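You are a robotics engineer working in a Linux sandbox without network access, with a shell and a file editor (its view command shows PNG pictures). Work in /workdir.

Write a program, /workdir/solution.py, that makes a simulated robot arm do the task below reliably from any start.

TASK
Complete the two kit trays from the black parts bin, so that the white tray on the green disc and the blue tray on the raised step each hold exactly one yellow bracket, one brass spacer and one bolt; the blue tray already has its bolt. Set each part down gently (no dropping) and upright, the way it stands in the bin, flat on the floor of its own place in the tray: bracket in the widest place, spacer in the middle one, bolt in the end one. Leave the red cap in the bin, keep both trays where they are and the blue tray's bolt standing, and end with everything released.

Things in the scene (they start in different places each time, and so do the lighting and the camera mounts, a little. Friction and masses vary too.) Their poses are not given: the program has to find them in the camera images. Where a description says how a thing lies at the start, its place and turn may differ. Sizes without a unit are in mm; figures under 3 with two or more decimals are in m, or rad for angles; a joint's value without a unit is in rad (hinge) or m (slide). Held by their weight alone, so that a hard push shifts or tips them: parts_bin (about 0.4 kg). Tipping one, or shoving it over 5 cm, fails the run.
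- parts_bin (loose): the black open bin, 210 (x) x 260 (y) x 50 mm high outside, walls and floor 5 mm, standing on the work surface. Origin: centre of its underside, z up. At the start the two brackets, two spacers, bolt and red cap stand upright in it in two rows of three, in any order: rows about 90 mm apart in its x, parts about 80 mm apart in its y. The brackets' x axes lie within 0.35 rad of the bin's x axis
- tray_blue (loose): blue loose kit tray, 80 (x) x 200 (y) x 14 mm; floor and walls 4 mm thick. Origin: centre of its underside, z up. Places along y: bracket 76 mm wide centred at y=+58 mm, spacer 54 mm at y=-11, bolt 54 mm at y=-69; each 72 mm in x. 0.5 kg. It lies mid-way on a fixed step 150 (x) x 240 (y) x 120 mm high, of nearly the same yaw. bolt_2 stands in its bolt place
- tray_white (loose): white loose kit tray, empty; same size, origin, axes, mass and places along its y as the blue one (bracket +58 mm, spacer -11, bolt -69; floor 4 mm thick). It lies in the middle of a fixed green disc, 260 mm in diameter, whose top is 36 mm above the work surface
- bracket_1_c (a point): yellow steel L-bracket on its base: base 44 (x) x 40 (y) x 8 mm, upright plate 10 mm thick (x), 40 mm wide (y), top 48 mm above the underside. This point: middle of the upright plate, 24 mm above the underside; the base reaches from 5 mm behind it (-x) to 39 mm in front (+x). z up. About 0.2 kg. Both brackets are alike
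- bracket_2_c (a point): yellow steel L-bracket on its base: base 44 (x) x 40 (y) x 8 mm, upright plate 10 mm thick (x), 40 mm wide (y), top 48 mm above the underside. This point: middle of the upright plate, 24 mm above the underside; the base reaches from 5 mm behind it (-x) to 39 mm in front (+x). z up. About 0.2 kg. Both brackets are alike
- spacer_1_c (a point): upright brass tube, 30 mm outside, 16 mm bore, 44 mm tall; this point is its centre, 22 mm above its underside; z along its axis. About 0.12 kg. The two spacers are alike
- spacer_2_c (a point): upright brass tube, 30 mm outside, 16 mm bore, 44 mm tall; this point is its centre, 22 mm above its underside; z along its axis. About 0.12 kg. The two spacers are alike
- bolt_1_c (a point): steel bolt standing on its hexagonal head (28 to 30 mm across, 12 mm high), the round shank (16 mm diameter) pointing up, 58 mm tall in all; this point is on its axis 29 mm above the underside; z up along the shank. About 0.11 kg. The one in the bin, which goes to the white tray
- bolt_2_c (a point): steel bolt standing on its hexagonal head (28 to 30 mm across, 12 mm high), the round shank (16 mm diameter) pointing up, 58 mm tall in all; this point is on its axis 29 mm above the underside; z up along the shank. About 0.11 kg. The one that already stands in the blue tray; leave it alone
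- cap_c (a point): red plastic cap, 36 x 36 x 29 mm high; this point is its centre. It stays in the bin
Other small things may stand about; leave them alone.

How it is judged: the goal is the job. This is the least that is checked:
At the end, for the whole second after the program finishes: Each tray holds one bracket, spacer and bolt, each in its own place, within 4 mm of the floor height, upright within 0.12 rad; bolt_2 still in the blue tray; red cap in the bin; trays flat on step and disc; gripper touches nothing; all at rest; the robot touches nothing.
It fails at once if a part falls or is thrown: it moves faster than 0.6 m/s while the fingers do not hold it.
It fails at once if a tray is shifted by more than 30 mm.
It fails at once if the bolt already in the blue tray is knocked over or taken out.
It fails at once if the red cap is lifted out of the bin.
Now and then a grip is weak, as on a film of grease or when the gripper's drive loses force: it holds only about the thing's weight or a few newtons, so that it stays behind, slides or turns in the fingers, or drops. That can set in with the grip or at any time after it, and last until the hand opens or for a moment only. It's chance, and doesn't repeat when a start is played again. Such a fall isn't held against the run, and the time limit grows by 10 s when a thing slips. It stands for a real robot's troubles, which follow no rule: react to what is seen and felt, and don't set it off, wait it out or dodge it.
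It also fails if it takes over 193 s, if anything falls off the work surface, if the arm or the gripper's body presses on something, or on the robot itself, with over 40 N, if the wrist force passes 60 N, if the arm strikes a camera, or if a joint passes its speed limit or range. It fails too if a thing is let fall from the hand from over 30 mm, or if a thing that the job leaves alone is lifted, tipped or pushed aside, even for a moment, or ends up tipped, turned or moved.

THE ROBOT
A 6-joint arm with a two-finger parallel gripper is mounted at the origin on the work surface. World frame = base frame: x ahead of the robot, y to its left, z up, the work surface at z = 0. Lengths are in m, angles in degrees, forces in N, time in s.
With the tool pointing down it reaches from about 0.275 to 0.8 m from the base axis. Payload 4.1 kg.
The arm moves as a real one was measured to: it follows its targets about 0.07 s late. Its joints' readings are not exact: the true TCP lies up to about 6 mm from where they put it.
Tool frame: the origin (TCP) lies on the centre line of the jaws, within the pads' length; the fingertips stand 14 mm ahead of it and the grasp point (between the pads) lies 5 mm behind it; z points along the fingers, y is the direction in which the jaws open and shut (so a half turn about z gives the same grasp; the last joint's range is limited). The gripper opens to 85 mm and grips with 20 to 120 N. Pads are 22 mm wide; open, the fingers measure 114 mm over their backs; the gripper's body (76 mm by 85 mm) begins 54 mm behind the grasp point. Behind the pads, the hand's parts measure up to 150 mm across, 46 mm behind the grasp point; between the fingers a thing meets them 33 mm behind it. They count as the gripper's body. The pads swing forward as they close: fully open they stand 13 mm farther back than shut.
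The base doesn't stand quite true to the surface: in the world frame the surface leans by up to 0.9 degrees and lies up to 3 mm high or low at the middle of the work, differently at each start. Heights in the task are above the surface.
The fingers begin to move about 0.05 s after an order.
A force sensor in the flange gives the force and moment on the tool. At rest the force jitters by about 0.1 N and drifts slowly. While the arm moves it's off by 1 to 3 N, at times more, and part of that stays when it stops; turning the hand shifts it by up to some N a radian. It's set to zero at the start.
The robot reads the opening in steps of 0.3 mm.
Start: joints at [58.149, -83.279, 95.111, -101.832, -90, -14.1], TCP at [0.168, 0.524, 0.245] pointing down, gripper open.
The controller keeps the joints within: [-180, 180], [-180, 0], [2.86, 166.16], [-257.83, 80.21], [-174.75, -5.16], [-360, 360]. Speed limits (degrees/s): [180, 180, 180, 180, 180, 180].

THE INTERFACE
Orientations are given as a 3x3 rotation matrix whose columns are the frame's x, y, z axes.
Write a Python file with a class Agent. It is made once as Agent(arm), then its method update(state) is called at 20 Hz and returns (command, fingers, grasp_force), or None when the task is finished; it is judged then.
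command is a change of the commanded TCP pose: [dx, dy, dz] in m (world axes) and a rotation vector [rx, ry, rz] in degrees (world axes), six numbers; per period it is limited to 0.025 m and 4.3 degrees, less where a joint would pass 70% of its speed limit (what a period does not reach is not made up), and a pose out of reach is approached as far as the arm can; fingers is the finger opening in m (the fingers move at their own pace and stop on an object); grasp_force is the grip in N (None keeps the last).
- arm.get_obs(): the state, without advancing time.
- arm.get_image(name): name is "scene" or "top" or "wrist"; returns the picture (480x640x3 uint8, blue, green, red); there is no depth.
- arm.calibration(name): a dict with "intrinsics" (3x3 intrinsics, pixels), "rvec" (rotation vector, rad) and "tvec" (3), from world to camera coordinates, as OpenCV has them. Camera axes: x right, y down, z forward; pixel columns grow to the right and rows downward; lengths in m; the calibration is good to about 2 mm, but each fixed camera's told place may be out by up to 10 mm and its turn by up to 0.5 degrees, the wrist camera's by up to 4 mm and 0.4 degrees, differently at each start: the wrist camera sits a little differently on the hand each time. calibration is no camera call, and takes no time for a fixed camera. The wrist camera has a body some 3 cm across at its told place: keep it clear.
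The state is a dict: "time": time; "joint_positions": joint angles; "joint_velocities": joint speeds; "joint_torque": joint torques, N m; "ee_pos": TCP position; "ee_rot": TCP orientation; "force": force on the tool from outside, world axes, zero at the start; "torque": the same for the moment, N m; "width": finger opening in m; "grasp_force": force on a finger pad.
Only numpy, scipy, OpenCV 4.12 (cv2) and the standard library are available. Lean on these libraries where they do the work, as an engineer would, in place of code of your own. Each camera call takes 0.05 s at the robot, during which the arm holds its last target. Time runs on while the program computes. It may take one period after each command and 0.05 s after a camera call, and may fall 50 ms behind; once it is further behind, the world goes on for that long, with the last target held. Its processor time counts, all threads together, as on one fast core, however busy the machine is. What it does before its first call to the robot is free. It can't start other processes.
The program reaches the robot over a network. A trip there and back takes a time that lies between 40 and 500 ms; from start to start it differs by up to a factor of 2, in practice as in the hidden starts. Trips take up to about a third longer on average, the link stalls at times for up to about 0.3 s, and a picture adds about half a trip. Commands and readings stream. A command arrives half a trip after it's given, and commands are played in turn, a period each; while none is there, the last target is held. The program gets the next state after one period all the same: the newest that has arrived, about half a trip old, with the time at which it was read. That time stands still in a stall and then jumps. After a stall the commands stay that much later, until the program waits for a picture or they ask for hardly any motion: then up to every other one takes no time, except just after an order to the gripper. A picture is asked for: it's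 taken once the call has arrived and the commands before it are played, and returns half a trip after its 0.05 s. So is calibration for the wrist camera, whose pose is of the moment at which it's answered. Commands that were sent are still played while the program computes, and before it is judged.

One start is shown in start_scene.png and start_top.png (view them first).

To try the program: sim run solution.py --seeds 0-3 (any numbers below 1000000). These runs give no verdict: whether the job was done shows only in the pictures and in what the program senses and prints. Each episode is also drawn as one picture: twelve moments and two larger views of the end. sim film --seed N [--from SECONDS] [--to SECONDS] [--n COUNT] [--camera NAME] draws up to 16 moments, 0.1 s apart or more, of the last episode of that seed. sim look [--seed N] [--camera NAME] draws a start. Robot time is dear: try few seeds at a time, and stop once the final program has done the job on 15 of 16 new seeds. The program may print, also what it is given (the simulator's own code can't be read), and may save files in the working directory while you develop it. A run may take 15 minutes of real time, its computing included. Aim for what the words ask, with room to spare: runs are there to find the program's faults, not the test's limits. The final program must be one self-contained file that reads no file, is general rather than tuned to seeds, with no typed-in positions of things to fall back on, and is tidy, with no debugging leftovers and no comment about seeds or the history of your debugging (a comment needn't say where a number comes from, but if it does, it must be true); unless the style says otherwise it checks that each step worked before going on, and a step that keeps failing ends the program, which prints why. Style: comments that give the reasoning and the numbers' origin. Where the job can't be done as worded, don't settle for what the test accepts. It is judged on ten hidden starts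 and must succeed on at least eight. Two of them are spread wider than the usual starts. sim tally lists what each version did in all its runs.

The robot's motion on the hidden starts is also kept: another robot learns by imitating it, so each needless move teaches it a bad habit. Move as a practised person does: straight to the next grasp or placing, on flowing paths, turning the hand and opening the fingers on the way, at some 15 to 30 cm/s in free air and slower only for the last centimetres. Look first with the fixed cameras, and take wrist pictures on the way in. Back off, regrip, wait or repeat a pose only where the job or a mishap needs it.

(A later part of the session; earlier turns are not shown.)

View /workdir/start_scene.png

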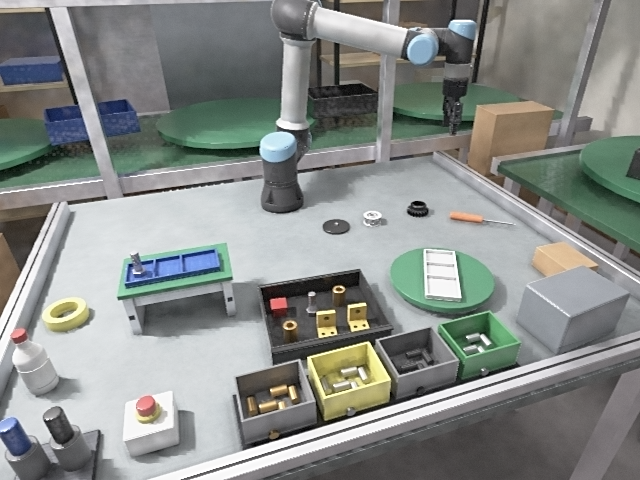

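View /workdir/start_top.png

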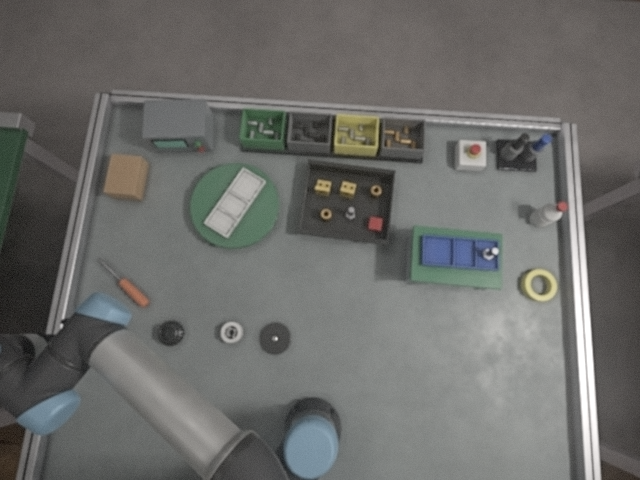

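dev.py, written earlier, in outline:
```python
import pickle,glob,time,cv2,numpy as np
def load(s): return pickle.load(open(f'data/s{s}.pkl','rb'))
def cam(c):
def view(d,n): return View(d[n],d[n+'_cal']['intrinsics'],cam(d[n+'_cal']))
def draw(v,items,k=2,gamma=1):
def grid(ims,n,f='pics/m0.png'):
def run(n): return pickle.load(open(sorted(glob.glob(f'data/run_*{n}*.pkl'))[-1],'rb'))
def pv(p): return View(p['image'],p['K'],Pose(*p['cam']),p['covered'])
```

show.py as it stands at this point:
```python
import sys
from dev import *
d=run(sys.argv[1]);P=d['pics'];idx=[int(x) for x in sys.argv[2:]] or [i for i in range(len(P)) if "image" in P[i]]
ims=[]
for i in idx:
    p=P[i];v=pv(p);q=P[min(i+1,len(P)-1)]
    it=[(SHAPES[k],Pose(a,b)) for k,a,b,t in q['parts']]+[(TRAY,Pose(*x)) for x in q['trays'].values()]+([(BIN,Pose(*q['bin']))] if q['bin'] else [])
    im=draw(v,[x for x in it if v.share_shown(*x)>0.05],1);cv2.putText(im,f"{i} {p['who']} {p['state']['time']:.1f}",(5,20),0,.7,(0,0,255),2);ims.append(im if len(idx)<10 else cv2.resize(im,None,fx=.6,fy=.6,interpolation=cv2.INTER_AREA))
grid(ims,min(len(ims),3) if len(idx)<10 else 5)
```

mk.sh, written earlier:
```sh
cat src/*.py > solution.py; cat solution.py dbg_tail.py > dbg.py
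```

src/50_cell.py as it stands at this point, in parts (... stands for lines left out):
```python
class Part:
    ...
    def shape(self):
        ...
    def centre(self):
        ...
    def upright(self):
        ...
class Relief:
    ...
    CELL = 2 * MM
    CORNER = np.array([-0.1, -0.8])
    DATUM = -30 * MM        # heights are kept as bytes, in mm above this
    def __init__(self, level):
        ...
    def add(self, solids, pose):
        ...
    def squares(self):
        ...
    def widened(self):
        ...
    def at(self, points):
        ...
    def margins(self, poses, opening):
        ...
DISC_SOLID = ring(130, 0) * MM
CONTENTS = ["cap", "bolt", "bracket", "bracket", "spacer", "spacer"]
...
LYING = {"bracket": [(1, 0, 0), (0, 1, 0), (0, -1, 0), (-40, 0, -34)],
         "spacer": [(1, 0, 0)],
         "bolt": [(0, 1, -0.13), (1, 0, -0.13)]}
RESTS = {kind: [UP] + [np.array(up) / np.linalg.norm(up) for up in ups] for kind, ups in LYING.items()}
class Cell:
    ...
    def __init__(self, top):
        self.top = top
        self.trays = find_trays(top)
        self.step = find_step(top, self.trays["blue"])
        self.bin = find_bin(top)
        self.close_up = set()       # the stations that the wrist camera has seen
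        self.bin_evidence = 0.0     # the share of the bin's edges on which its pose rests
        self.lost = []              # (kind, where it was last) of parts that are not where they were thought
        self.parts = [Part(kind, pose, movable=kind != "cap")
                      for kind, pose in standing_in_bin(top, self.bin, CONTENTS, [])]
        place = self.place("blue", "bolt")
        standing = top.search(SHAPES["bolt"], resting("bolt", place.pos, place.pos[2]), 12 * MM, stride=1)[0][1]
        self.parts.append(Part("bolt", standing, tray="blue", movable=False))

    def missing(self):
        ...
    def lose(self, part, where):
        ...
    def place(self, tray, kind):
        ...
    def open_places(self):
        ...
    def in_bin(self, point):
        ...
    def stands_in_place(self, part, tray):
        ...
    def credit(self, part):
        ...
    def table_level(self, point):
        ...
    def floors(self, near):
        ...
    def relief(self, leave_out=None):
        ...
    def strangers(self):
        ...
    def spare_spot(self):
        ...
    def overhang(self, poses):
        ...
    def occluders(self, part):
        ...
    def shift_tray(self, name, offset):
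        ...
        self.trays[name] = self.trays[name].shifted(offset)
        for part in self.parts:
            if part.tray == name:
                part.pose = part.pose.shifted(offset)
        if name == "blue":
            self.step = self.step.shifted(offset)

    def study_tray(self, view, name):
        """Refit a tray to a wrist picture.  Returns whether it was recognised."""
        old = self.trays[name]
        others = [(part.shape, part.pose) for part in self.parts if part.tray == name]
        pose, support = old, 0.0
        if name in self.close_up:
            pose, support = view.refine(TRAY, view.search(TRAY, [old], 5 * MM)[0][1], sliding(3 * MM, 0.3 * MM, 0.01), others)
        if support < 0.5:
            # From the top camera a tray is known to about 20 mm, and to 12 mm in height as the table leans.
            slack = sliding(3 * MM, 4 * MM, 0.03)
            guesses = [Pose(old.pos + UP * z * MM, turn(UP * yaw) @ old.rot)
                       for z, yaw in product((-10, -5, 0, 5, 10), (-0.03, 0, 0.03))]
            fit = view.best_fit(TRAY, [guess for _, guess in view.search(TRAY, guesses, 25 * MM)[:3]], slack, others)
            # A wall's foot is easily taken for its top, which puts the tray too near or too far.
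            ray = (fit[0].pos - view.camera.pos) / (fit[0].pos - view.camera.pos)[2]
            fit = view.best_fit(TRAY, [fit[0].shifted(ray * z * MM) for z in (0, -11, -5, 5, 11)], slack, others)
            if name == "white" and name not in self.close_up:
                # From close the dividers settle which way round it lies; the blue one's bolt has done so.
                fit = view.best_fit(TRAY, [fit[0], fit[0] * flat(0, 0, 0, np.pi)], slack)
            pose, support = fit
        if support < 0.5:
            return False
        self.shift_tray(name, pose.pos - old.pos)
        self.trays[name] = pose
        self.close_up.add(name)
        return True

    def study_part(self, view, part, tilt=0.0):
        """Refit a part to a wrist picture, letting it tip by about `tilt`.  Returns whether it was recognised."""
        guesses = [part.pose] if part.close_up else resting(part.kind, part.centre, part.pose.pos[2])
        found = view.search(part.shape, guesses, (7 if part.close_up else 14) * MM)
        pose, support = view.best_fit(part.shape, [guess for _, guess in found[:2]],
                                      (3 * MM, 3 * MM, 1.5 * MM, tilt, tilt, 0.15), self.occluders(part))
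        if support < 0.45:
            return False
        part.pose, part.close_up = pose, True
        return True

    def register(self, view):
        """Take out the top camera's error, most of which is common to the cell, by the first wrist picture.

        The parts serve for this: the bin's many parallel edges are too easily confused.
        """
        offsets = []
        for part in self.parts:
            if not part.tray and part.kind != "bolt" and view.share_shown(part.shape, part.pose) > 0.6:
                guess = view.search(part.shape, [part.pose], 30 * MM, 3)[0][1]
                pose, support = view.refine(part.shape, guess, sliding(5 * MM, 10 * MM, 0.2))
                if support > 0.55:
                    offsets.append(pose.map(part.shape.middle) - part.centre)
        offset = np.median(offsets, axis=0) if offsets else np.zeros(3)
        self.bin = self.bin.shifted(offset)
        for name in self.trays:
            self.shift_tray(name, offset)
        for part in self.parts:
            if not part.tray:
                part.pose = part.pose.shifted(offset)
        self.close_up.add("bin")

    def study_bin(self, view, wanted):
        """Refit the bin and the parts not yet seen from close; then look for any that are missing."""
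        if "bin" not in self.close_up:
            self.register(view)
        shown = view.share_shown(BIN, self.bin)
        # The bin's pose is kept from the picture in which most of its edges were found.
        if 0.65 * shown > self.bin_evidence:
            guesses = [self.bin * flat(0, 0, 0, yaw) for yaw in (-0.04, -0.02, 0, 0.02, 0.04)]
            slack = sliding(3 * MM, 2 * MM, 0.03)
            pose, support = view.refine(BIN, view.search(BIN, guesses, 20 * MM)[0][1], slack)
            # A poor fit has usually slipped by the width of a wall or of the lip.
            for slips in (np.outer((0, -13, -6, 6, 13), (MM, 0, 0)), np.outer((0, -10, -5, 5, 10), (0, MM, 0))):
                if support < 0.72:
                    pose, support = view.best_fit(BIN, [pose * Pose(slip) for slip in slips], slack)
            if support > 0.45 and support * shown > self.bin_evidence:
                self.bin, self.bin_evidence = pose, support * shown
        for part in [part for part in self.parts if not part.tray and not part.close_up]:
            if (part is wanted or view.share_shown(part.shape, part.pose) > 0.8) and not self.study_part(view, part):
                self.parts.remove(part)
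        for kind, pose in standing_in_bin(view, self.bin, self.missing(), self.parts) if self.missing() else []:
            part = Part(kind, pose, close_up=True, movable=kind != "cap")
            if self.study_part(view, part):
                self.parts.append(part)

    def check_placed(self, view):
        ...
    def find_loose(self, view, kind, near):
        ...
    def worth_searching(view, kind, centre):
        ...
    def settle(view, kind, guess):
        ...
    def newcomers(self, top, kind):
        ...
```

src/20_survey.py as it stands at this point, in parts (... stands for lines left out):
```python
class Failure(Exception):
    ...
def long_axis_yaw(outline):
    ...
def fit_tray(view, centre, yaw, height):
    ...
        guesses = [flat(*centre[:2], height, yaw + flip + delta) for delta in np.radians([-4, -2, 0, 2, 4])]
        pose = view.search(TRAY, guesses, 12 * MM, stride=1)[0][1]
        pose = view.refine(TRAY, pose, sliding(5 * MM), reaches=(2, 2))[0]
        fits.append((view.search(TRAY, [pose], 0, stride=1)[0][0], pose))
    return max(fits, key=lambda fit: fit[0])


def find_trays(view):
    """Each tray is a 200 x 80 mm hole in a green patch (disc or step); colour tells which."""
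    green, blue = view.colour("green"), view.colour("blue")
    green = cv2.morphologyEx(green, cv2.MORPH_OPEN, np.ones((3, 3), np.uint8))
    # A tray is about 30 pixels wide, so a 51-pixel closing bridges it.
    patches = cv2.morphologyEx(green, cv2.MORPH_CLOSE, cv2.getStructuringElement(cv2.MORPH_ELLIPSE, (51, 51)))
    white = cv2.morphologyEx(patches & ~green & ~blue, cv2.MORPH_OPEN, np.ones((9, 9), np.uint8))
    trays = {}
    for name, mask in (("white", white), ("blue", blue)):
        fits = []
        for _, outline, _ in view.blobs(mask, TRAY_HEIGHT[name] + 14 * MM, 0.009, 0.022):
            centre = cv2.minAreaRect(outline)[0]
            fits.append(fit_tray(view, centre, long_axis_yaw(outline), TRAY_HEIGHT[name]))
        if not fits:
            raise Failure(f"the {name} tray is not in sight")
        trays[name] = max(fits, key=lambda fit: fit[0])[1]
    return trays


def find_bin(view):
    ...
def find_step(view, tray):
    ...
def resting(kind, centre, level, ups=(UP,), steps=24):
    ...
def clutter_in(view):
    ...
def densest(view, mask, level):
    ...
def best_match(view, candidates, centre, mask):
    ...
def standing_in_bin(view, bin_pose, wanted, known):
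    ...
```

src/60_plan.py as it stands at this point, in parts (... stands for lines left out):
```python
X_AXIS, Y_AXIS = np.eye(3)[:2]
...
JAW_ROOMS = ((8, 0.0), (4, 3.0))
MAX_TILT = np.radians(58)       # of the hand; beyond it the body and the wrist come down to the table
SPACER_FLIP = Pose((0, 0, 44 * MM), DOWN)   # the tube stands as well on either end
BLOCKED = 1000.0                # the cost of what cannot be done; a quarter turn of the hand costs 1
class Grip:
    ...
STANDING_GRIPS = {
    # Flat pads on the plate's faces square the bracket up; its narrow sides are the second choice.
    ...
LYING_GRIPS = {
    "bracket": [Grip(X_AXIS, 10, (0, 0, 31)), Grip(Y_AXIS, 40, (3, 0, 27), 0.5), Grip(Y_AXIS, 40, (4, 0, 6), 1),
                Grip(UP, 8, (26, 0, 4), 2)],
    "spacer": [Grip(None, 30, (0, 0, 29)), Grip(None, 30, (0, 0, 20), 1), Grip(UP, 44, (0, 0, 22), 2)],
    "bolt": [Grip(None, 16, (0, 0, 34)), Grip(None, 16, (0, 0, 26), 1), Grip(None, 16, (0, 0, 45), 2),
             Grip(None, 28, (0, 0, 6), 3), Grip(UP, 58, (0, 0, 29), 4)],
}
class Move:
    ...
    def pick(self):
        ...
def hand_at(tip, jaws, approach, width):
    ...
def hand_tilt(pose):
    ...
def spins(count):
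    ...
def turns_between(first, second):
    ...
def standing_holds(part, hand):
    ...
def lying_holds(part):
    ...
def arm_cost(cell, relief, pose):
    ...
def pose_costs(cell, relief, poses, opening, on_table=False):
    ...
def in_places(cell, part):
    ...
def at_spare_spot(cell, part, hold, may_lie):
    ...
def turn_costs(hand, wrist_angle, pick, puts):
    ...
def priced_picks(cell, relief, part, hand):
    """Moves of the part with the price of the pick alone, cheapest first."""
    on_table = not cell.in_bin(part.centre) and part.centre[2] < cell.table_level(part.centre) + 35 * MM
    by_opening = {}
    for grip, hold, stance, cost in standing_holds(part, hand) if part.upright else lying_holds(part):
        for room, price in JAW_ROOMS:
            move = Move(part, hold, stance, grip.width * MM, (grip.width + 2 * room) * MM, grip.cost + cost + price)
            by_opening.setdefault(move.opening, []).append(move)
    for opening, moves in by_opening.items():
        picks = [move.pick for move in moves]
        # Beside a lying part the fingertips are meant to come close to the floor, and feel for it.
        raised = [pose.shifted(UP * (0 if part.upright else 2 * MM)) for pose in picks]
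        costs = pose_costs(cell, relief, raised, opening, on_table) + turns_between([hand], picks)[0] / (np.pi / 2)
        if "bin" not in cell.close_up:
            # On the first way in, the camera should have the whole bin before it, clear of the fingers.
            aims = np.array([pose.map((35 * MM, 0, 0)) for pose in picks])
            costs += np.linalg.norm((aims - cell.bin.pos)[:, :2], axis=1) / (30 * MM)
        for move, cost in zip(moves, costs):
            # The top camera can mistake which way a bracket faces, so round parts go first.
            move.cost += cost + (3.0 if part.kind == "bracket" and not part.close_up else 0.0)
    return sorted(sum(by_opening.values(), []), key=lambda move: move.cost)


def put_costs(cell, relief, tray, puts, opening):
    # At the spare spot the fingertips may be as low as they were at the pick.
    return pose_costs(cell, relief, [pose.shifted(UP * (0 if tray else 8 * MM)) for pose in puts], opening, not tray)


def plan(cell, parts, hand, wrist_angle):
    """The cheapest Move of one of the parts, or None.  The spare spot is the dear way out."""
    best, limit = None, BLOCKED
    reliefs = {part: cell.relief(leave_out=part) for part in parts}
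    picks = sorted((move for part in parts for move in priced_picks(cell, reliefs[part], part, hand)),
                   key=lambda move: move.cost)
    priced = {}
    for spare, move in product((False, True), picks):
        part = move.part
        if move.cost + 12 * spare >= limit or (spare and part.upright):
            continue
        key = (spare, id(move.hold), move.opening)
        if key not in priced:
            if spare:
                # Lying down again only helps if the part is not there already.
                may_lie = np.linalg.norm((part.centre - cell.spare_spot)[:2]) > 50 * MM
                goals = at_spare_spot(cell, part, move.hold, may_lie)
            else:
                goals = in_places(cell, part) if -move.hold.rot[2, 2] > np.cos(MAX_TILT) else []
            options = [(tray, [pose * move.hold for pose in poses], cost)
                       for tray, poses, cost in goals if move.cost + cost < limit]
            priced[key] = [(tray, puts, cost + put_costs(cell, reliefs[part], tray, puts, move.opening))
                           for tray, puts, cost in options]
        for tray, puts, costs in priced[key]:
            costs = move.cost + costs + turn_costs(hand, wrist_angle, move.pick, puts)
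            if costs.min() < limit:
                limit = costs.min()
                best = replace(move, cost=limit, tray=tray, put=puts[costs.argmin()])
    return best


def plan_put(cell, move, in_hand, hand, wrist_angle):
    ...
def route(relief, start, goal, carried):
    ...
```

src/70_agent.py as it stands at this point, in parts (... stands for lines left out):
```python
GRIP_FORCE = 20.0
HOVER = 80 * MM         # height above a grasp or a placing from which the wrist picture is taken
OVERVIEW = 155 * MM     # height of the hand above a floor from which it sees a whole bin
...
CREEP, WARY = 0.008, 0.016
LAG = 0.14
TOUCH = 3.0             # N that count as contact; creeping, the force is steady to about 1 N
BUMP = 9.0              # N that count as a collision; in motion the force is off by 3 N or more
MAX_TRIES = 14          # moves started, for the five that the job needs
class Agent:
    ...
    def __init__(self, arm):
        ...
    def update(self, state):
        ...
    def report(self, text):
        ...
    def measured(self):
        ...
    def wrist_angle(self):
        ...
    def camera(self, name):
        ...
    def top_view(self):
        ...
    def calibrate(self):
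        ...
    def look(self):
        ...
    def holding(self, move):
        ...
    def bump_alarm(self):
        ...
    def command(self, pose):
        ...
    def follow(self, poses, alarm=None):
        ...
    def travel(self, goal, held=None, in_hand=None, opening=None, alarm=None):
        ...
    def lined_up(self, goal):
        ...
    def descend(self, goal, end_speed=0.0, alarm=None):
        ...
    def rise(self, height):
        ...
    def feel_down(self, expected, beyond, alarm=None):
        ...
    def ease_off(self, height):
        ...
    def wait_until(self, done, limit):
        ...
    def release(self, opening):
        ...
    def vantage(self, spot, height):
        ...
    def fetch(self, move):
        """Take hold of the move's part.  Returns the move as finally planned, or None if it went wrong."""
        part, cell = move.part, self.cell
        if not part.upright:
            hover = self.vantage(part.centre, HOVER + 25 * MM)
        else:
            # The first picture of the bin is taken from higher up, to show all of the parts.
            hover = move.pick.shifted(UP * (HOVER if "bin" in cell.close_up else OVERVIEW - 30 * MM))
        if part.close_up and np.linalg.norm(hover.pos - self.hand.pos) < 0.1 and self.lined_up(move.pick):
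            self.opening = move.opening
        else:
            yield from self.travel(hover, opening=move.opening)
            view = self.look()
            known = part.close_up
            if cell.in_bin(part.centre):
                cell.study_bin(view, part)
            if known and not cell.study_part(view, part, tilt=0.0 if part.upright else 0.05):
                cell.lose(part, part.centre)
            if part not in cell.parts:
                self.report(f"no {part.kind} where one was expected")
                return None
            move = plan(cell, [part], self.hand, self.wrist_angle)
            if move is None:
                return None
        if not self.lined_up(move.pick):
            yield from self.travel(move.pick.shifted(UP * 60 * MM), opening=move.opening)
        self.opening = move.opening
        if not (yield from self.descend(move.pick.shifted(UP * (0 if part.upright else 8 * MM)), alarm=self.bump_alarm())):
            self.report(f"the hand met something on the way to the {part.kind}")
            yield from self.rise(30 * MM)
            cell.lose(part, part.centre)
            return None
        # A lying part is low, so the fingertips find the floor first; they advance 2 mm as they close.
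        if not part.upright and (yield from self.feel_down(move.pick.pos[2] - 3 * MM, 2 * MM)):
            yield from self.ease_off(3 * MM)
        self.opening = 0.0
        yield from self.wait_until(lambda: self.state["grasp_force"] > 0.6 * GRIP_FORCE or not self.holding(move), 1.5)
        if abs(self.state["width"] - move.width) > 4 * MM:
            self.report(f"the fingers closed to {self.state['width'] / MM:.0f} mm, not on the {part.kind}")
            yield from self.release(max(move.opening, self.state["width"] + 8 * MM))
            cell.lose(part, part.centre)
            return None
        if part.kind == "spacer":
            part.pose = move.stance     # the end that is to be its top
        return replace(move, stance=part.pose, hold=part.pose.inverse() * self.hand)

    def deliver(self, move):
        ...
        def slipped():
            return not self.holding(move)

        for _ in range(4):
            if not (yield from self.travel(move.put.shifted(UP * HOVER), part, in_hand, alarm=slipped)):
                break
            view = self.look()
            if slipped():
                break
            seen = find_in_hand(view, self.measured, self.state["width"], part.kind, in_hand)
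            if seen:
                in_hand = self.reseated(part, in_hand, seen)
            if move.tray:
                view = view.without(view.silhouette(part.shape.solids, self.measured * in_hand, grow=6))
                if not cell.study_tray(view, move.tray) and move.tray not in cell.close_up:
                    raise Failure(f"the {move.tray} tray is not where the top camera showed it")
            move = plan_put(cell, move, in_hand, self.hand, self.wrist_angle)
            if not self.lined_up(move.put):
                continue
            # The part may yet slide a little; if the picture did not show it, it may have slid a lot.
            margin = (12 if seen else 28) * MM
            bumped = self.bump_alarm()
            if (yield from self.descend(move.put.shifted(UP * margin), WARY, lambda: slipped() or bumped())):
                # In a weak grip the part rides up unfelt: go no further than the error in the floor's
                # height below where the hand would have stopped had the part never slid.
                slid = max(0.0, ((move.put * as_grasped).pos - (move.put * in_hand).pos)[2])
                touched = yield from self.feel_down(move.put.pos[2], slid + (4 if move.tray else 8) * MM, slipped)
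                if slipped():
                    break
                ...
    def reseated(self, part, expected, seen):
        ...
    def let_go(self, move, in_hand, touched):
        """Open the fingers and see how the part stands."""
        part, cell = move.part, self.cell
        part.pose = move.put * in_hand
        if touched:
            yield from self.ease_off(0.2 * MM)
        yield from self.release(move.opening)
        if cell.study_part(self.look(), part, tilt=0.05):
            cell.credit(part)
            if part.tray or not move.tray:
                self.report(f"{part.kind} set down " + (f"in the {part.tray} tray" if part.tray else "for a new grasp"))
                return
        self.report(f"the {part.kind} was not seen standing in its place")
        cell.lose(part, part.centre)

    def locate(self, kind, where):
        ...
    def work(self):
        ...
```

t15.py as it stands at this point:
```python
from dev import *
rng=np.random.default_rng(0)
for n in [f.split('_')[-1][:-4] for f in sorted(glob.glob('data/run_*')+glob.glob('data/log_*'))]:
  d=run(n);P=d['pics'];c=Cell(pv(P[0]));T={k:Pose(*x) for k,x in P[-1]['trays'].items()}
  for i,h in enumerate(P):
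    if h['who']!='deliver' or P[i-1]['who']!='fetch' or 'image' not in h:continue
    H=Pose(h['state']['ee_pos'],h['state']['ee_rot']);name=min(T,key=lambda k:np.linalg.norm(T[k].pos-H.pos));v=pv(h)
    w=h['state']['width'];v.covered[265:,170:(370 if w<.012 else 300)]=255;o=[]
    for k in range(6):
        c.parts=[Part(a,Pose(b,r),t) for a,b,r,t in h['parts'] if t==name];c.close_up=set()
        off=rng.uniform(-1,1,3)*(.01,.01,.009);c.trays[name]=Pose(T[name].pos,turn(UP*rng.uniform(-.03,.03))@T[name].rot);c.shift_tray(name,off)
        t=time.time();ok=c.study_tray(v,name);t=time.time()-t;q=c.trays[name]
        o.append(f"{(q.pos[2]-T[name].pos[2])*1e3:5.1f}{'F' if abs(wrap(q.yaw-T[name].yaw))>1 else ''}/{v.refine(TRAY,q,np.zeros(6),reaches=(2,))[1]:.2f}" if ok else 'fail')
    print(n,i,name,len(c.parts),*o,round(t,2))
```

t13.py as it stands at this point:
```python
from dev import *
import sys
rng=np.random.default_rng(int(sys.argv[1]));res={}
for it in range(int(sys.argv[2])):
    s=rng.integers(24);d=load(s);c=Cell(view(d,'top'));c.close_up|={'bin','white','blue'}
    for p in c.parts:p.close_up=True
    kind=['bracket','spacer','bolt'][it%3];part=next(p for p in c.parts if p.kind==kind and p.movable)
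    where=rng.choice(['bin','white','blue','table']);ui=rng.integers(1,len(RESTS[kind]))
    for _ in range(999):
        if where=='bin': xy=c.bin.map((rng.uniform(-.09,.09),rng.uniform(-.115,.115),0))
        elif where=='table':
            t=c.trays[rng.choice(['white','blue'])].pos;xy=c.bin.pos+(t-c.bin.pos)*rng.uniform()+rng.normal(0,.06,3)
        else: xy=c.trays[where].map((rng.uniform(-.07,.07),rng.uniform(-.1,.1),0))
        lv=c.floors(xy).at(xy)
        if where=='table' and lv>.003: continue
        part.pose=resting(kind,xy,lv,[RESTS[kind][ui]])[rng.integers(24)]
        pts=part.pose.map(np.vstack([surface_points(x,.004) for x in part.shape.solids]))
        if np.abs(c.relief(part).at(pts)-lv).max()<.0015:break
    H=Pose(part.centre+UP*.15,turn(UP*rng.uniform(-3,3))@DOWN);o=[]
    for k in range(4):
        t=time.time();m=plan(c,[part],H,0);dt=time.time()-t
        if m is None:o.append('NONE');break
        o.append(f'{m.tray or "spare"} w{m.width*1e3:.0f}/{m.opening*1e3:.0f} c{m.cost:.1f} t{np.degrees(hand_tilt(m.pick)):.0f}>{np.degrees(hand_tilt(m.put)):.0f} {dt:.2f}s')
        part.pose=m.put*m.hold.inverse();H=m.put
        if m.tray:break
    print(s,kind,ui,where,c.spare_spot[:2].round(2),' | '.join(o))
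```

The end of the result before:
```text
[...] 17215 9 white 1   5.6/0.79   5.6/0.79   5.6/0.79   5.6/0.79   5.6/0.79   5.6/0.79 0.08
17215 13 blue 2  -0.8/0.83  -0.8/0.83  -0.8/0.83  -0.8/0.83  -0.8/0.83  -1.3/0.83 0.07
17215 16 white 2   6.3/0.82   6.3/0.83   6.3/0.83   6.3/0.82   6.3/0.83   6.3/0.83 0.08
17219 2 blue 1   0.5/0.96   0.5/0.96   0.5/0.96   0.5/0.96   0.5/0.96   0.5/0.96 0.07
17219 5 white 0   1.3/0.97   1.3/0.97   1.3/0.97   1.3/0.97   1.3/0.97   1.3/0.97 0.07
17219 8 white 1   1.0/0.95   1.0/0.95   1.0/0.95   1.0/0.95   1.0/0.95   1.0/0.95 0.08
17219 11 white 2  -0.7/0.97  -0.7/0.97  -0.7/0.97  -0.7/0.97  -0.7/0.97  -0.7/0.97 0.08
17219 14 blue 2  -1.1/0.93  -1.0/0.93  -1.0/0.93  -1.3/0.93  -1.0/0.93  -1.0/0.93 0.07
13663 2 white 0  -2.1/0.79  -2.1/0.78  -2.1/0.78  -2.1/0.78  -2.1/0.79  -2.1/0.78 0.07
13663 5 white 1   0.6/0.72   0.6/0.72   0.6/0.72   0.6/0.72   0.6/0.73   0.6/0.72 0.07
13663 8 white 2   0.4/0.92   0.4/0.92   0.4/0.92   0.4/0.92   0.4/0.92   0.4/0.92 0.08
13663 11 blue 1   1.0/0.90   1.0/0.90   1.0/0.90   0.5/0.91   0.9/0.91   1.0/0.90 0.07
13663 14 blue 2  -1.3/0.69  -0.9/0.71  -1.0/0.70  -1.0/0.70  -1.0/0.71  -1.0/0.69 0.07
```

```bash
cd /workdir; python3 - <<'E'
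s=open('src/50_cell.py').read()
a=s.index("    def study_tray");b=s.index("    def study_part")
s=s[:a]+'''    def study_tray(self, view, name):
        """Refit a tray to a wrist picture.  Returns whether it was recognised."""
        old = self.trays[name]
        others = [(part.shape, part.pose) for part in self.parts if part.tray == name]
        shown = view.share_shown(TRAY, old)
        pose, support = view.refine(TRAY, view.search(TRAY, [old], 5 * MM)[0][1], sliding(3 * MM, 0.3 * MM, 0.01), others)
        # Height and direction are kept from the picture that showed the tray best.
        if 0.75 * shown > self.evidence.get(name, 0.0) or support < 0.5:
            # From the top camera a tray is known to about 20 mm, and to 12 mm in height as the table leans.
            slack = sliding(3 * MM, 4 * MM, 0.03)
            guesses = [Pose(old.pos + UP * z * MM, turn(UP * yaw) @ old.rot)
                       for z, yaw in product((-10, -5, 0, 5, 10), (-0.03, 0, 0.03))]
            fits = [view.refine(TRAY, guess, slack, others) for _, guess in view.search(TRAY, guesses, 25 * MM)[:4]]

            def merit(fit):
                return fit[1] * green_contrast(view, fit[0])

            # A wall's foot is easily taken for its top, which puts the tray too near or too far.
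            best = max(fits, key=merit)[0]
            ray = (best.pos - view.camera.pos) / (best.pos - view.camera.pos)[2]
            fits += [view.refine(TRAY, best.shifted(ray * z * MM), slack, others) for z in (-12, -6, 6, 12)]
            pose, support = max(fits, key=merit)
            if name == "white" and not others:
                # From close the dividers settle which way round it lies; the blue one's bolt is unmistakable.
                flipped, better = view.refine(TRAY, pose * flat(0, 0, 0, np.pi), slack)
                pose, support = (flipped, better) if better > support + 0.04 else (pose, support)
            if support >= 0.5:
                self.evidence[name] = support * shown
        if support < 0.5:
            return False
        self.shift_tray(name, pose.pos - old.pos)
        self.trays[name] = pose
        return True

'''+s[b:]
s=s.replace('''        self.close_up = set()       # the stations that the wrist camera has seen
        self.bin_evidence = 0.0     # the share of the bin's edges on which its pose rests
''','''        self.evidence = {}          # for the bin and each tray seen from close: the share of its edges found
''').replace('self.close_up.add("bin")','self.evidence["bin"] = 0.0').replace("self.bin_evidence",'self.evidence["bin"]').replace("in self.close_up","in self.evidence")
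open('src/50_cell.py','w').write(s)
s=open('src/20_survey.py').read()
s=s.replace('''def find_trays''','''def green_contrast(view, tray):
    """How much greener the picture is just outside the tray's outline than just inside it."""
    corners = cv2.convexHull(view.project(tray.map(np.vstack(TRAY.solids))).astype(np.float32))[:, 0]
    sides = np.roll(corners, -1, axis=0) - corners
    lengths = np.linalg.norm(sides, axis=1)
    index = np.repeat(np.arange(len(sides)), (lengths // 4).astype(int))
    pixels = corners[index] + sides[index] * ((np.arange(len(index)) * 0.618) % 1)[:, None]
    outward = (sides[:, ::-1] * (1, -1) / (lengths[:, None] + 1e-9))[index]
    shown = view.shows(pixels)
    if not shown.any():
        return 0.0
    outside, inside = (cv2.remap(view.tone, (pixels + side * outward)[None, shown].astype(np.float32), None,
                                 cv2.INTER_LINEAR)[0] @ (-0.5, 1, -0.5) for side in (2, -2))
    return max(0.0, float(np.mean(outside - inside)))


def find_trays''')
open('src/20_survey.py','w').write(s)
s=open('src/60_plan.py').read()
s=s.replace("in cell.close_up","in cell.evidence")
s=s.replace('''            priced[key] = [(tray, puts, cost + put_costs(cell, reliefs[part], tray, puts, move.opening))
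                           for tray, puts, cost in options]
''','''            priced[key] = [(tray, puts, cost + put_costs(cell, reliefs[part], tray, puts, move.opening)
                            + first_view_costs(cell, tray, puts)) for tray, puts, cost in options]
''').replace('''def plan(cell''','''def first_view_costs(cell, tray, puts):
    """On the first visit to a tray, the fingers and the part should not hide most of it from the camera."""
    if not tray or tray in cell.evidence:
        return 0.0
    ahead = np.array([pose.inverse().map(cell.trays[tray].pos)[0] for pose in puts])
    return (5 * MM - ahead).clip(0) / (15 * MM)


def plan(cell''')
open('src/60_plan.py','w').write(s)
s=open('src/70_agent.py').read()
s=s.replace("in cell.close_up","in cell.evidence")
a=s.index("                # In a weak grip the part rides");b=s.index("                if slipped():\n                    break\n                yield from self.let_go")
s=s[:a]+'''                # The floor may be lower than it looked, or the part may ride up unfelt in a weak grip,
                # until the fingertips themselves touch.
                slid = max(0.0, ((move.put * as_grasped).pos - (move.put * in_hand).pos)[2])
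                touched = yield from self.feel_down(move.put.pos[2], slid + 11 * MM, slipped)
'''+s[b:]
s=s.replace('''            yield from self.ease_off(0.2 * MM)
''','''            # A late touch may be the fingertips', which would drag the part along as they open.
            yield from self.ease_off((1.5 if self.measured.pos[2] < move.put.pos[2] - 5 * MM else 0.2) * MM)
''')
s=s.replace('''        # The closing''','''        # The closing''')
s=s.replace('''        return replace(move, stance=part.pose, hold=part.pose.inverse() * self.hand)
''','''        return replace(move, stance=part.pose, hold=part.pose.inverse() * move.pick.shifted(self.hand.pos - move.pick.pos))
''') if 0 else s
open('src/70_agent.py','w').write(s)
E
sed -i 's/c.close_up=set()/c.evidence={}/' t15.py; sed -i "s/c.close_up|={'bin','white','blue'}/c.evidence=dict(bin=1,white=1,blue=1)/" t13.py; python3 t15.py | awk '{m=0;for(i=5;i<=10;i++){split($i,a,"/");v=a[1]+0;if(v>2||v<-2||$i~/F|fail/)m=1} if(m)print}'
```

```text
29818 12 blue 2   2.5/0.67   2.4/0.67  -1.1/0.72  -1.3/0.71   0.9/0.74  -1.4/0.70 0.07
29819 13 blue 2  -2.3/0.75  -1.4/0.70  -2.6/0.79  -2.6/0.79  -2.2/0.76 -19.2/0.75 0.07
17214 11 blue 2  10.4/0.78   1.1/0.76  10.6/0.78 -17.9/0.68   1.1/0.74  -1.6/0.72 0.07
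13664 11 blue 2   1.4/0.63 -10.0/0.59  -9.4/0.84 -12.8/0.84 -10.2/0.84 -11.1/0.81 0.07
17217 8 white 2  -0.2/0.87   0.5/0.85  -0.2/0.85   0.0/0.85 -13.8/0.75  -1.5/0.85 0.07
17215 2 white 0   6.2/0.98   6.5/0.98 -10.6/0.85   6.1/0.98   6.5/0.98   6.5/0.98 0.07
17215 9 white 1   5.6/0.81   5.7/0.79   5.6/0.80   5.6/0.78   5.7/0.78   5.7/0.79 0.08
17215 16 white 2   6.4/0.83   6.3/0.82   6.3/0.83   6.2/0.83   6.4/0.83   6.3/0.83 0.09
13663 2 white 0  -2.2/0.79  -2.2/0.79  -2.2/0.80  -2.2/0.79  -2.1/0.79  -2.1/0.80 0.08
```

```bash
cd /workdir; sed -i 's/for z in (-12, -6, 6, 12)\]/for z in (-15, -10, -5, 5, 10, 15)]/' src/50_cell.py; sh mk.sh; sim run dbg.py --seeds 100-105 | grep -v drawn
```

```text
seed 100: ran (42.53 s, 0.66 s of it while the program computed)
  peaks (forces smoothed over 0.04 s; joint_speed as a share of its limit): {'wrist_N': 15.66, 'joint_speed': 0.42}
  printed:
    log 32429
       7.7 s     touch True 1.1 mm, tilt 0
       8.1 s  spacer set down in the white tray
      14.5 s     touch True -0.5 mm, tilt 0
      14.9 s  bolt set down in the white tray
      22.2 s     touch True 0.8 mm, tilt 0
      22.7 s  spacer set down in the blue tray
      30.9 s     touch True 1.7 mm, tilt 0
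      31.3 s  bracket set down in the blue tray
      39.8 s     touch True 2.8 mm, tilt 0
      40.3 s  bracket set down in the white tray
      41.2 s  both trays are complete
seed 101: ran (45.94 s, 0.73 s of it while the program computed)
  peaks (forces smoothed over 0.04 s; joint_speed as a share of its limit): {'wrist_N': 17.08, 'joint_speed': 0.44}
  printed:
    log 32428
       8.6 s     touch True 1.6 mm, tilt 0
       9.2 s  spacer set down in the white tray
      18.0 s     touch True 0.7 mm, tilt 0
      18.4 s  bolt set down in the white tray
      25.7 s     touch True 1.7 mm, tilt 0
      26.1 s  bracket set down in the blue tray
      33.1 s     touch True 2.3 mm, tilt 0
      33.5 s  spacer set down in the blue tray
      36.7 s  the bracket slipped out of the fingers
      37.2 s  found the bracket standing
      43.4 s     touch True 1.0 mm, tilt 0
      43.9 s  bracket set down in the white tray
      44.6 s  both trays are complete
seed 102: ran (45.8 s, 1.39 s of it while the program computed)
  peaks (forces smoothed over 0.04 s; joint_speed as a share of its limit): {'wrist_N': 12.44, 'joint_speed': 0.26}
  printed:
    log 32425
      10.0 s     touch True 2.7 mm, tilt 0
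      10.5 s  spacer set down in the blue tray
      18.8 s     touch True 1.6 mm, tilt 0
      19.4 s  bracket set down in the blue tray
      23.6 s  the bolt slipped out of the fingers
      24.3 s  found the bolt standing
      27.2 s  the bolt slipped out of the fingers
      28.0 s  found the bolt standing
      34.7 s     touch True 0.5 mm, tilt 0
      35.3 s  bolt set down in the white tray
      42.5 s     touch True 2.6 mm, tilt 0
      43.0 s  the spacer was not seen standing in its place
      44.0 s  found the spacer standing
      44.0 s  stopping: the hand finds no way to take the bracket
seed 103: ran (48.83 s, 0.54 s of it while the program computed)
  peaks (forces smoothed over 0.04 s; joint_speed as a share of its limit): {'wrist_N': 11.7, 'joint_speed': 0.42}
  printed:
    log 32424
       9.5 s     touch True -0.5 mm, tilt 0
      10.0 s  spacer set down in the white tray
      18.1 s     touch True -1.0 mm, tilt 0
      19.0 s  bolt set down in the white tray
      28.0 s     touch True 0.5 mm, tilt 0
      28.5 s  spacer set down in the blue tray
      36.9 s     touch True 1.1 mm, tilt 0
      37.4 s  bracket set down in the blue tray
      46.0 s     touch True 0.7 mm, tilt 0
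      46.5 s  bracket set down in the white tray
      47.5 s  both trays are complete
seed 104: ran (51.59 s, 0.91 s of it while the program computed)
  peaks (forces smoothed over 0.04 s; joint_speed as a share of its limit): {'wrist_N': 16.38, 'joint_speed': 0.5}
  printed:
    log 3401
       9.9 s     touch True 0.7 mm, tilt 0
      10.4 s  spacer set down in the white tray
      15.9 s  the bolt has slid 2 mm and turned 3 degrees
      17.9 s     touch True 1.2 mm, tilt 1
      18.4 s  bolt set down in the white tray
      27.6 s     touch True 0.0 mm, tilt 0
      28.1 s  spacer set down in the blue tray
      32.8 s  the bracket slipped out of the fingers
      33.4 s  found the bracket standing
      40.0 s     touch True 1.4 mm, tilt 0
      40.5 s  bracket set down in the blue tray
      49.0 s     touch True -1.4 mm, tilt 0
      49.5 s  bracket set down in the white tray
      50.2 s  both trays are complete
seed 105: ran (50.88 s, 2.25 s of it while the program computed)
  peaks (forces smoothed over 0.04 s; joint_speed as a share of its limit): {'wrist_N': 14.31, 'joint_speed': 0.4}
  printed:
    log 3674
       5.9 s  the bolt slipped out of the fingers
       6.6 s  found the bolt standing
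      15.3 s     touch True 0.2 mm, tilt 0
      15.8 s  bolt set down in the white tray
      24.4 s     touch True -1.0 mm, tilt 0
      24.9 s  spacer set down in the white tray
      32.7 s     touch True 2.0 mm, tilt 0
      33.2 s  spacer set down in the blue tray
      40.0 s     touch True -1.0 mm, tilt 0
      40.6 s  bracket set down in the blue tray
      48.2 s     touch True -0.4 mm, tilt 0
      48.7 s  bracket set down in the white tray
      49.5 s  both trays are complete
6 run
```

```bash
cd /workdir; python3 -c "
from dev import *
for n,t0,t1 in ((32428,35.7,37),(32425,22.4,23.8),(32425,26,27.4),(3401,31.7,33),(3674,4.4,6)):
  print(n,[(round(st['ee_pos'][2]*1e3),round(st['width']*1e3),round(st['grasp_force']),round(st['force'][2])) for st,*_ in run(n)['log'] if t0<st['time']<t1][::2])
d=run(32425)
for i,p in enumerate(d['pics']):print(i,p['who'],end='; ')
c=Cell(pv(d['pics'][0]));e=d['pics'][-1];c.bin=Pose(*e['bin']);print(c.bin.pos,c.step.pos)
for k,a,b,t in e['parts']:q=c.bin.inverse()*Pose(a,b);print(k,t,q.pos,np.degrees(q.yaw))
"; python3 show.py 32425 0 1 4 7 13 14 15 16
```

View /workdir/pics/m0.png

```text
32428 [(44, 26, 0, 0), (37, 26, 0, 0), (31, 26, 0, 0), (28, 24, 0, 0), (28, 10, 25, 1), (28, 10, 25, -1), (31, 10, 23, -3), (42, 10, 19, -4), (62, 9, 19, -2), (89, 0, 0, 0), (114, 0, 0, 1), (125, 0, 0, 1), (128, 10, 0, -1)]
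32425 [(49, 32, 0, -2), (44, 32, 0, 1), (38, 32, 0, 0), (34, 31, 0, 0), (33, 17, 0, 0), (34, 15, 22, 0), (33, 15, 22, 0), (35, 16, 9, -2), (44, 16, 5, -2), (59, 16, 3, -1), (79, 9, 0, 1), (93, 0, 0, 1), (103, 0, 0, 0), (109, 0, 0, 0)]
32425 [(45, 32, 0, 0), (38, 32, 0, 0), (33, 32, 0, 0), (31, 24, 0, 0), (32, 15, 22, 0), (32, 15, 22, 1), (32, 15, 21, -1), (37, 16, 2, -1), (48, 16, 1, -2), (65, 16, 1, 0), (70, 16, 1, 0), (97, 0, 0, 0), (106, 0, 0, 0), (113, 0, 0, 0)]
3401 [(38, 26, 0, 0), (32, 26, 0, 1), (27, 26, 0, 0), (25, 18, 0, 0), (25, 10, 25, 0), (25, 10, 25, 0), (27, 10, 12, -2), (35, 10, 6, -2), (53, 10, 3, -2), (80, 1, 0, -1), (103, 0, 0, 1), (114, 0, 0, 1), (118, 0, 0, 0)]
3674 [(122, 32, 0, 1), (99, 32, 0, 1), (75, 32, 0, 0), (56, 32, 0, -1), (49, 32, 0, 0), (41, 32, 0, 0), (35, 32, 0, 0), (34, 25, 0, 0), (34, 15, 22, 2), (34, 15, 22, 1), (35, 15, 21, -2), (41, 16, 2, -2), (57, 16, 1, -2), (78, 15, 1, -2), (101, 1, 0, 0), (114, 0, 0, 1)]
0 work; 1 fetch; 2 deliver; 3 let_go; 4 fetch; 5 deliver; 6 let_go; 7 fetch; 8 locate; 9 fetch; 10 locate; 11 fetch; 12 deliver; 13 let_go; 14 fetch; 15 deliver; 16 let_go; 17 locate; 18 main; [ 0.5356 -0.0108 -0.0076] [ 0.4234  0.3786 -0.    ]
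cap  [-0.0362  0.0707  0.006 ] 13.946933114354342
bracket  [ 0.0793 -0.0875  0.0059] -179.8283482887291
bracket blue [-0.1353  0.4458  0.1274] -167.14036058630975
spacer blue [-0.136   0.3744  0.1278] -107.20196498651046
bolt blue [-0.1311  0.315   0.127 ] 32.08775875867613
bolt white [-0.0847 -0.3429  0.0359] 12.77905877788576
spacer white [-0.0487 -0.389   0.0347] 2.087945255315076
```

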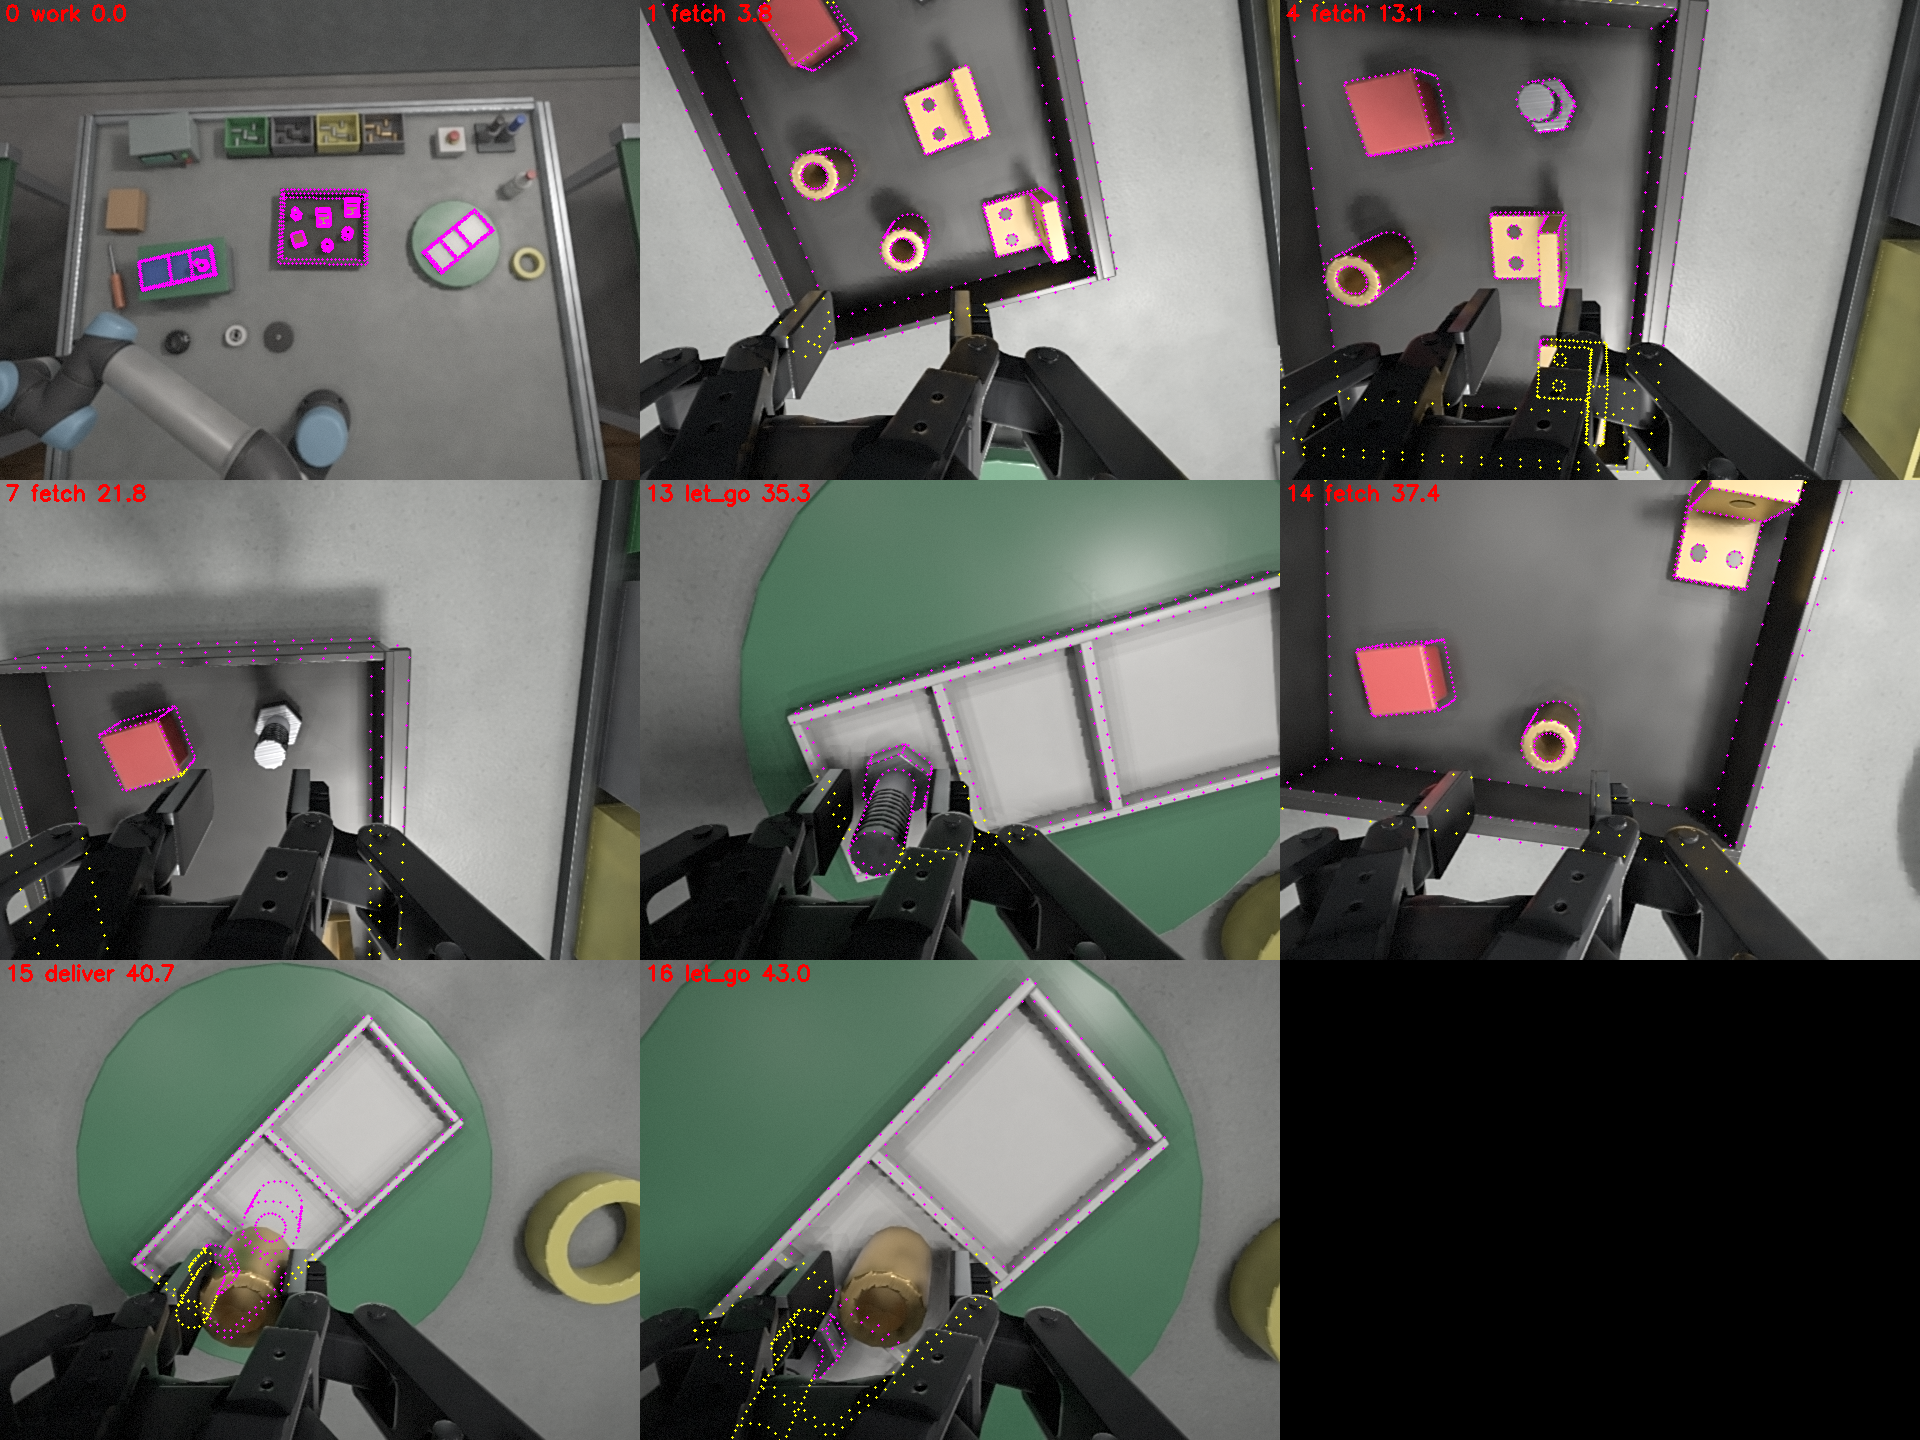

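```bash
cd /workdir; cat > t16.py <<'E'
from dev import *
names=[f.split('_')[-1][:-4] for f in sorted(glob.glob('data/run_*')+glob.glob('data/log_*'))]
o=[]
for s in range(24):
    c=Cell(view(load(s),'top'))
    for p in c.parts:
        if not p.tray:o.append((p.kind,*np.abs(c.bin.inverse().map(p.centre)[:2]*1000),np.degrees(wrap(p.pose.yaw-c.bin.yaw))))
A=np.array([x[1:3] for x in o]);print(np.percentile(A[:,0],[0,5,50,95,100]),np.percentile(A[A[:,1]>40,1],[0,5,50,95,100]));print(sorted(round(x[3]) for x in o if x[0]=='bracket'))
for n in names:
    L=run(n)['log'];w=[(round(st['time'],1),round(st['grasp_force'])) for st,_,_,op,_ in L if op==0 and st['width']>.006 and .5<st['grasp_force']<14]
    if len(w)>3:print(n,w)
R={}
for n in names:
  d=run(n);P=d['pics']
  for i,h in enumerate(P[:-1]):
    if h['who'] not in('let_go','set_down','fetch','locate') or 'image' not in h:continue
    v=pv(h);H=h['state']['ee_pos']
    src=h if h['who']=='let_go' else P[i+1]
    if not src['parts']:continue
    k,a,b,t=min(src['parts'],key=lambda p:np.linalg.norm((p[1]-H)[:2]));sh=SHAPES[k];p=Pose(a,b)
    if np.linalg.norm((a-H)[:2])>.03 or k=='cap':continue
    for tag,q in (('true',p),('off',p.shifted((.0,.033,0))),('off',p.shifted((.033,0,0)))):
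        g=v.search(sh,[q],.007)[0][1];q,s=v.refine(sh,g,(.003,.003,.0015,0,0,.15))
        R.setdefault((h['who']=='let_go',k,tag),[]).append((s,v.search(sh,[q],0,1)[0][0]))
for k in sorted(R):a=np.array(R[k]);print(k,len(a),np.percentile(a[:,0],[0,10,50,90,100]).round(2),np.percentile(a[:,1],[0,10,50,90,100]).round(2))
E
python3 t16.py
```

```text
[ 9.949  20.0838 42.7086 57.0629 75.3947] [45.5549 53.7265 75.8331 84.7409 94.7143]
[-159, -128, -109, -98, -87, -85, -80, -55, -49, -24, -19, -17, -16, -13, -13, -11, -9, -9, -9, -9, -1, 1, 2, 2, 3, 3, 4, 5, 6, 6, 6, 6, 6, 6, 9, 14, 14, 18, 20, 21, 51, 58, 81, 100, 111, 116, 121, 129]
32425 [(23.1, 9), (23.2, 6), (23.2, 5), (23.3, 4), (23.3, 3), (23.4, 4), (26.7, 4), (26.7, 2), (26.8, 2), (26.8, 1), (26.9, 1), (26.9, 1), (26.9, 1), (26.9, 1)]
3401 [(21.9, 7), (32.3, 12), (32.4, 7), (32.4, 6), (32.5, 4), (32.5, 3)]
3674 [(5.4, 8), (5.5, 2), (5.6, 2), (5.6, 1), (5.7, 1), (5.7, 1), (28.4, 1), (29.9, 14)]
(False, 'bolt', 'off') 38 [0.04 0.12 0.22 0.34 0.46] [-0.13  0.06  0.12  0.23  0.35]
(False, 'bolt', 'true') 19 [0.69 0.71 0.77 0.84 0.91] [0.57 0.59 0.62 0.72 0.77]
(False, 'bracket', 'off') 68 [0.12 0.17 0.26 0.34 0.47] [0.01 0.05 0.12 0.22 0.32]
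(False, 'bracket', 'true') 34 [0.69 0.73 0.79 0.86 0.91] [0.54 0.57 0.79 0.84 0.89]
(False, 'spacer', 'off') 76 [0.05 0.11 0.21 0.39 0.54] [-0.06  0.06  0.13  0.26  0.3 ]
(False, 'spacer', 'true') 38 [0.54 0.58 0.72 0.85 0.91] [0.51 0.6  0.78 0.84 0.87]
(True, 'bolt', 'off') 16 [0.2  0.22 0.28 0.4  0.61] [0.02 0.08 0.15 0.24 0.34]
(True, 'bolt', 'true') 8 [0.58 0.6  0.69 0.72 0.72] [0.43 0.47 0.53 0.62 0.62]
(True, 'bracket', 'off') 30 [0.17 0.22 0.28 0.35 0.39] [0.03 0.04 0.12 0.16 0.21]
(True, 'bracket', 'true') 15 [0.65 0.68 0.77 0.85 0.87] [0.46 0.51 0.55 0.61 0.64]
(True, 'spacer', 'off') 32 [0.   0.16 0.26 0.49 0.55] [0.05 0.07 0.15 0.26 0.29]
(True, 'spacer', 'true') 16 [0.44 0.46 0.55 0.61 0.64] [0.45 0.51 0.59 0.72 0.77]
```

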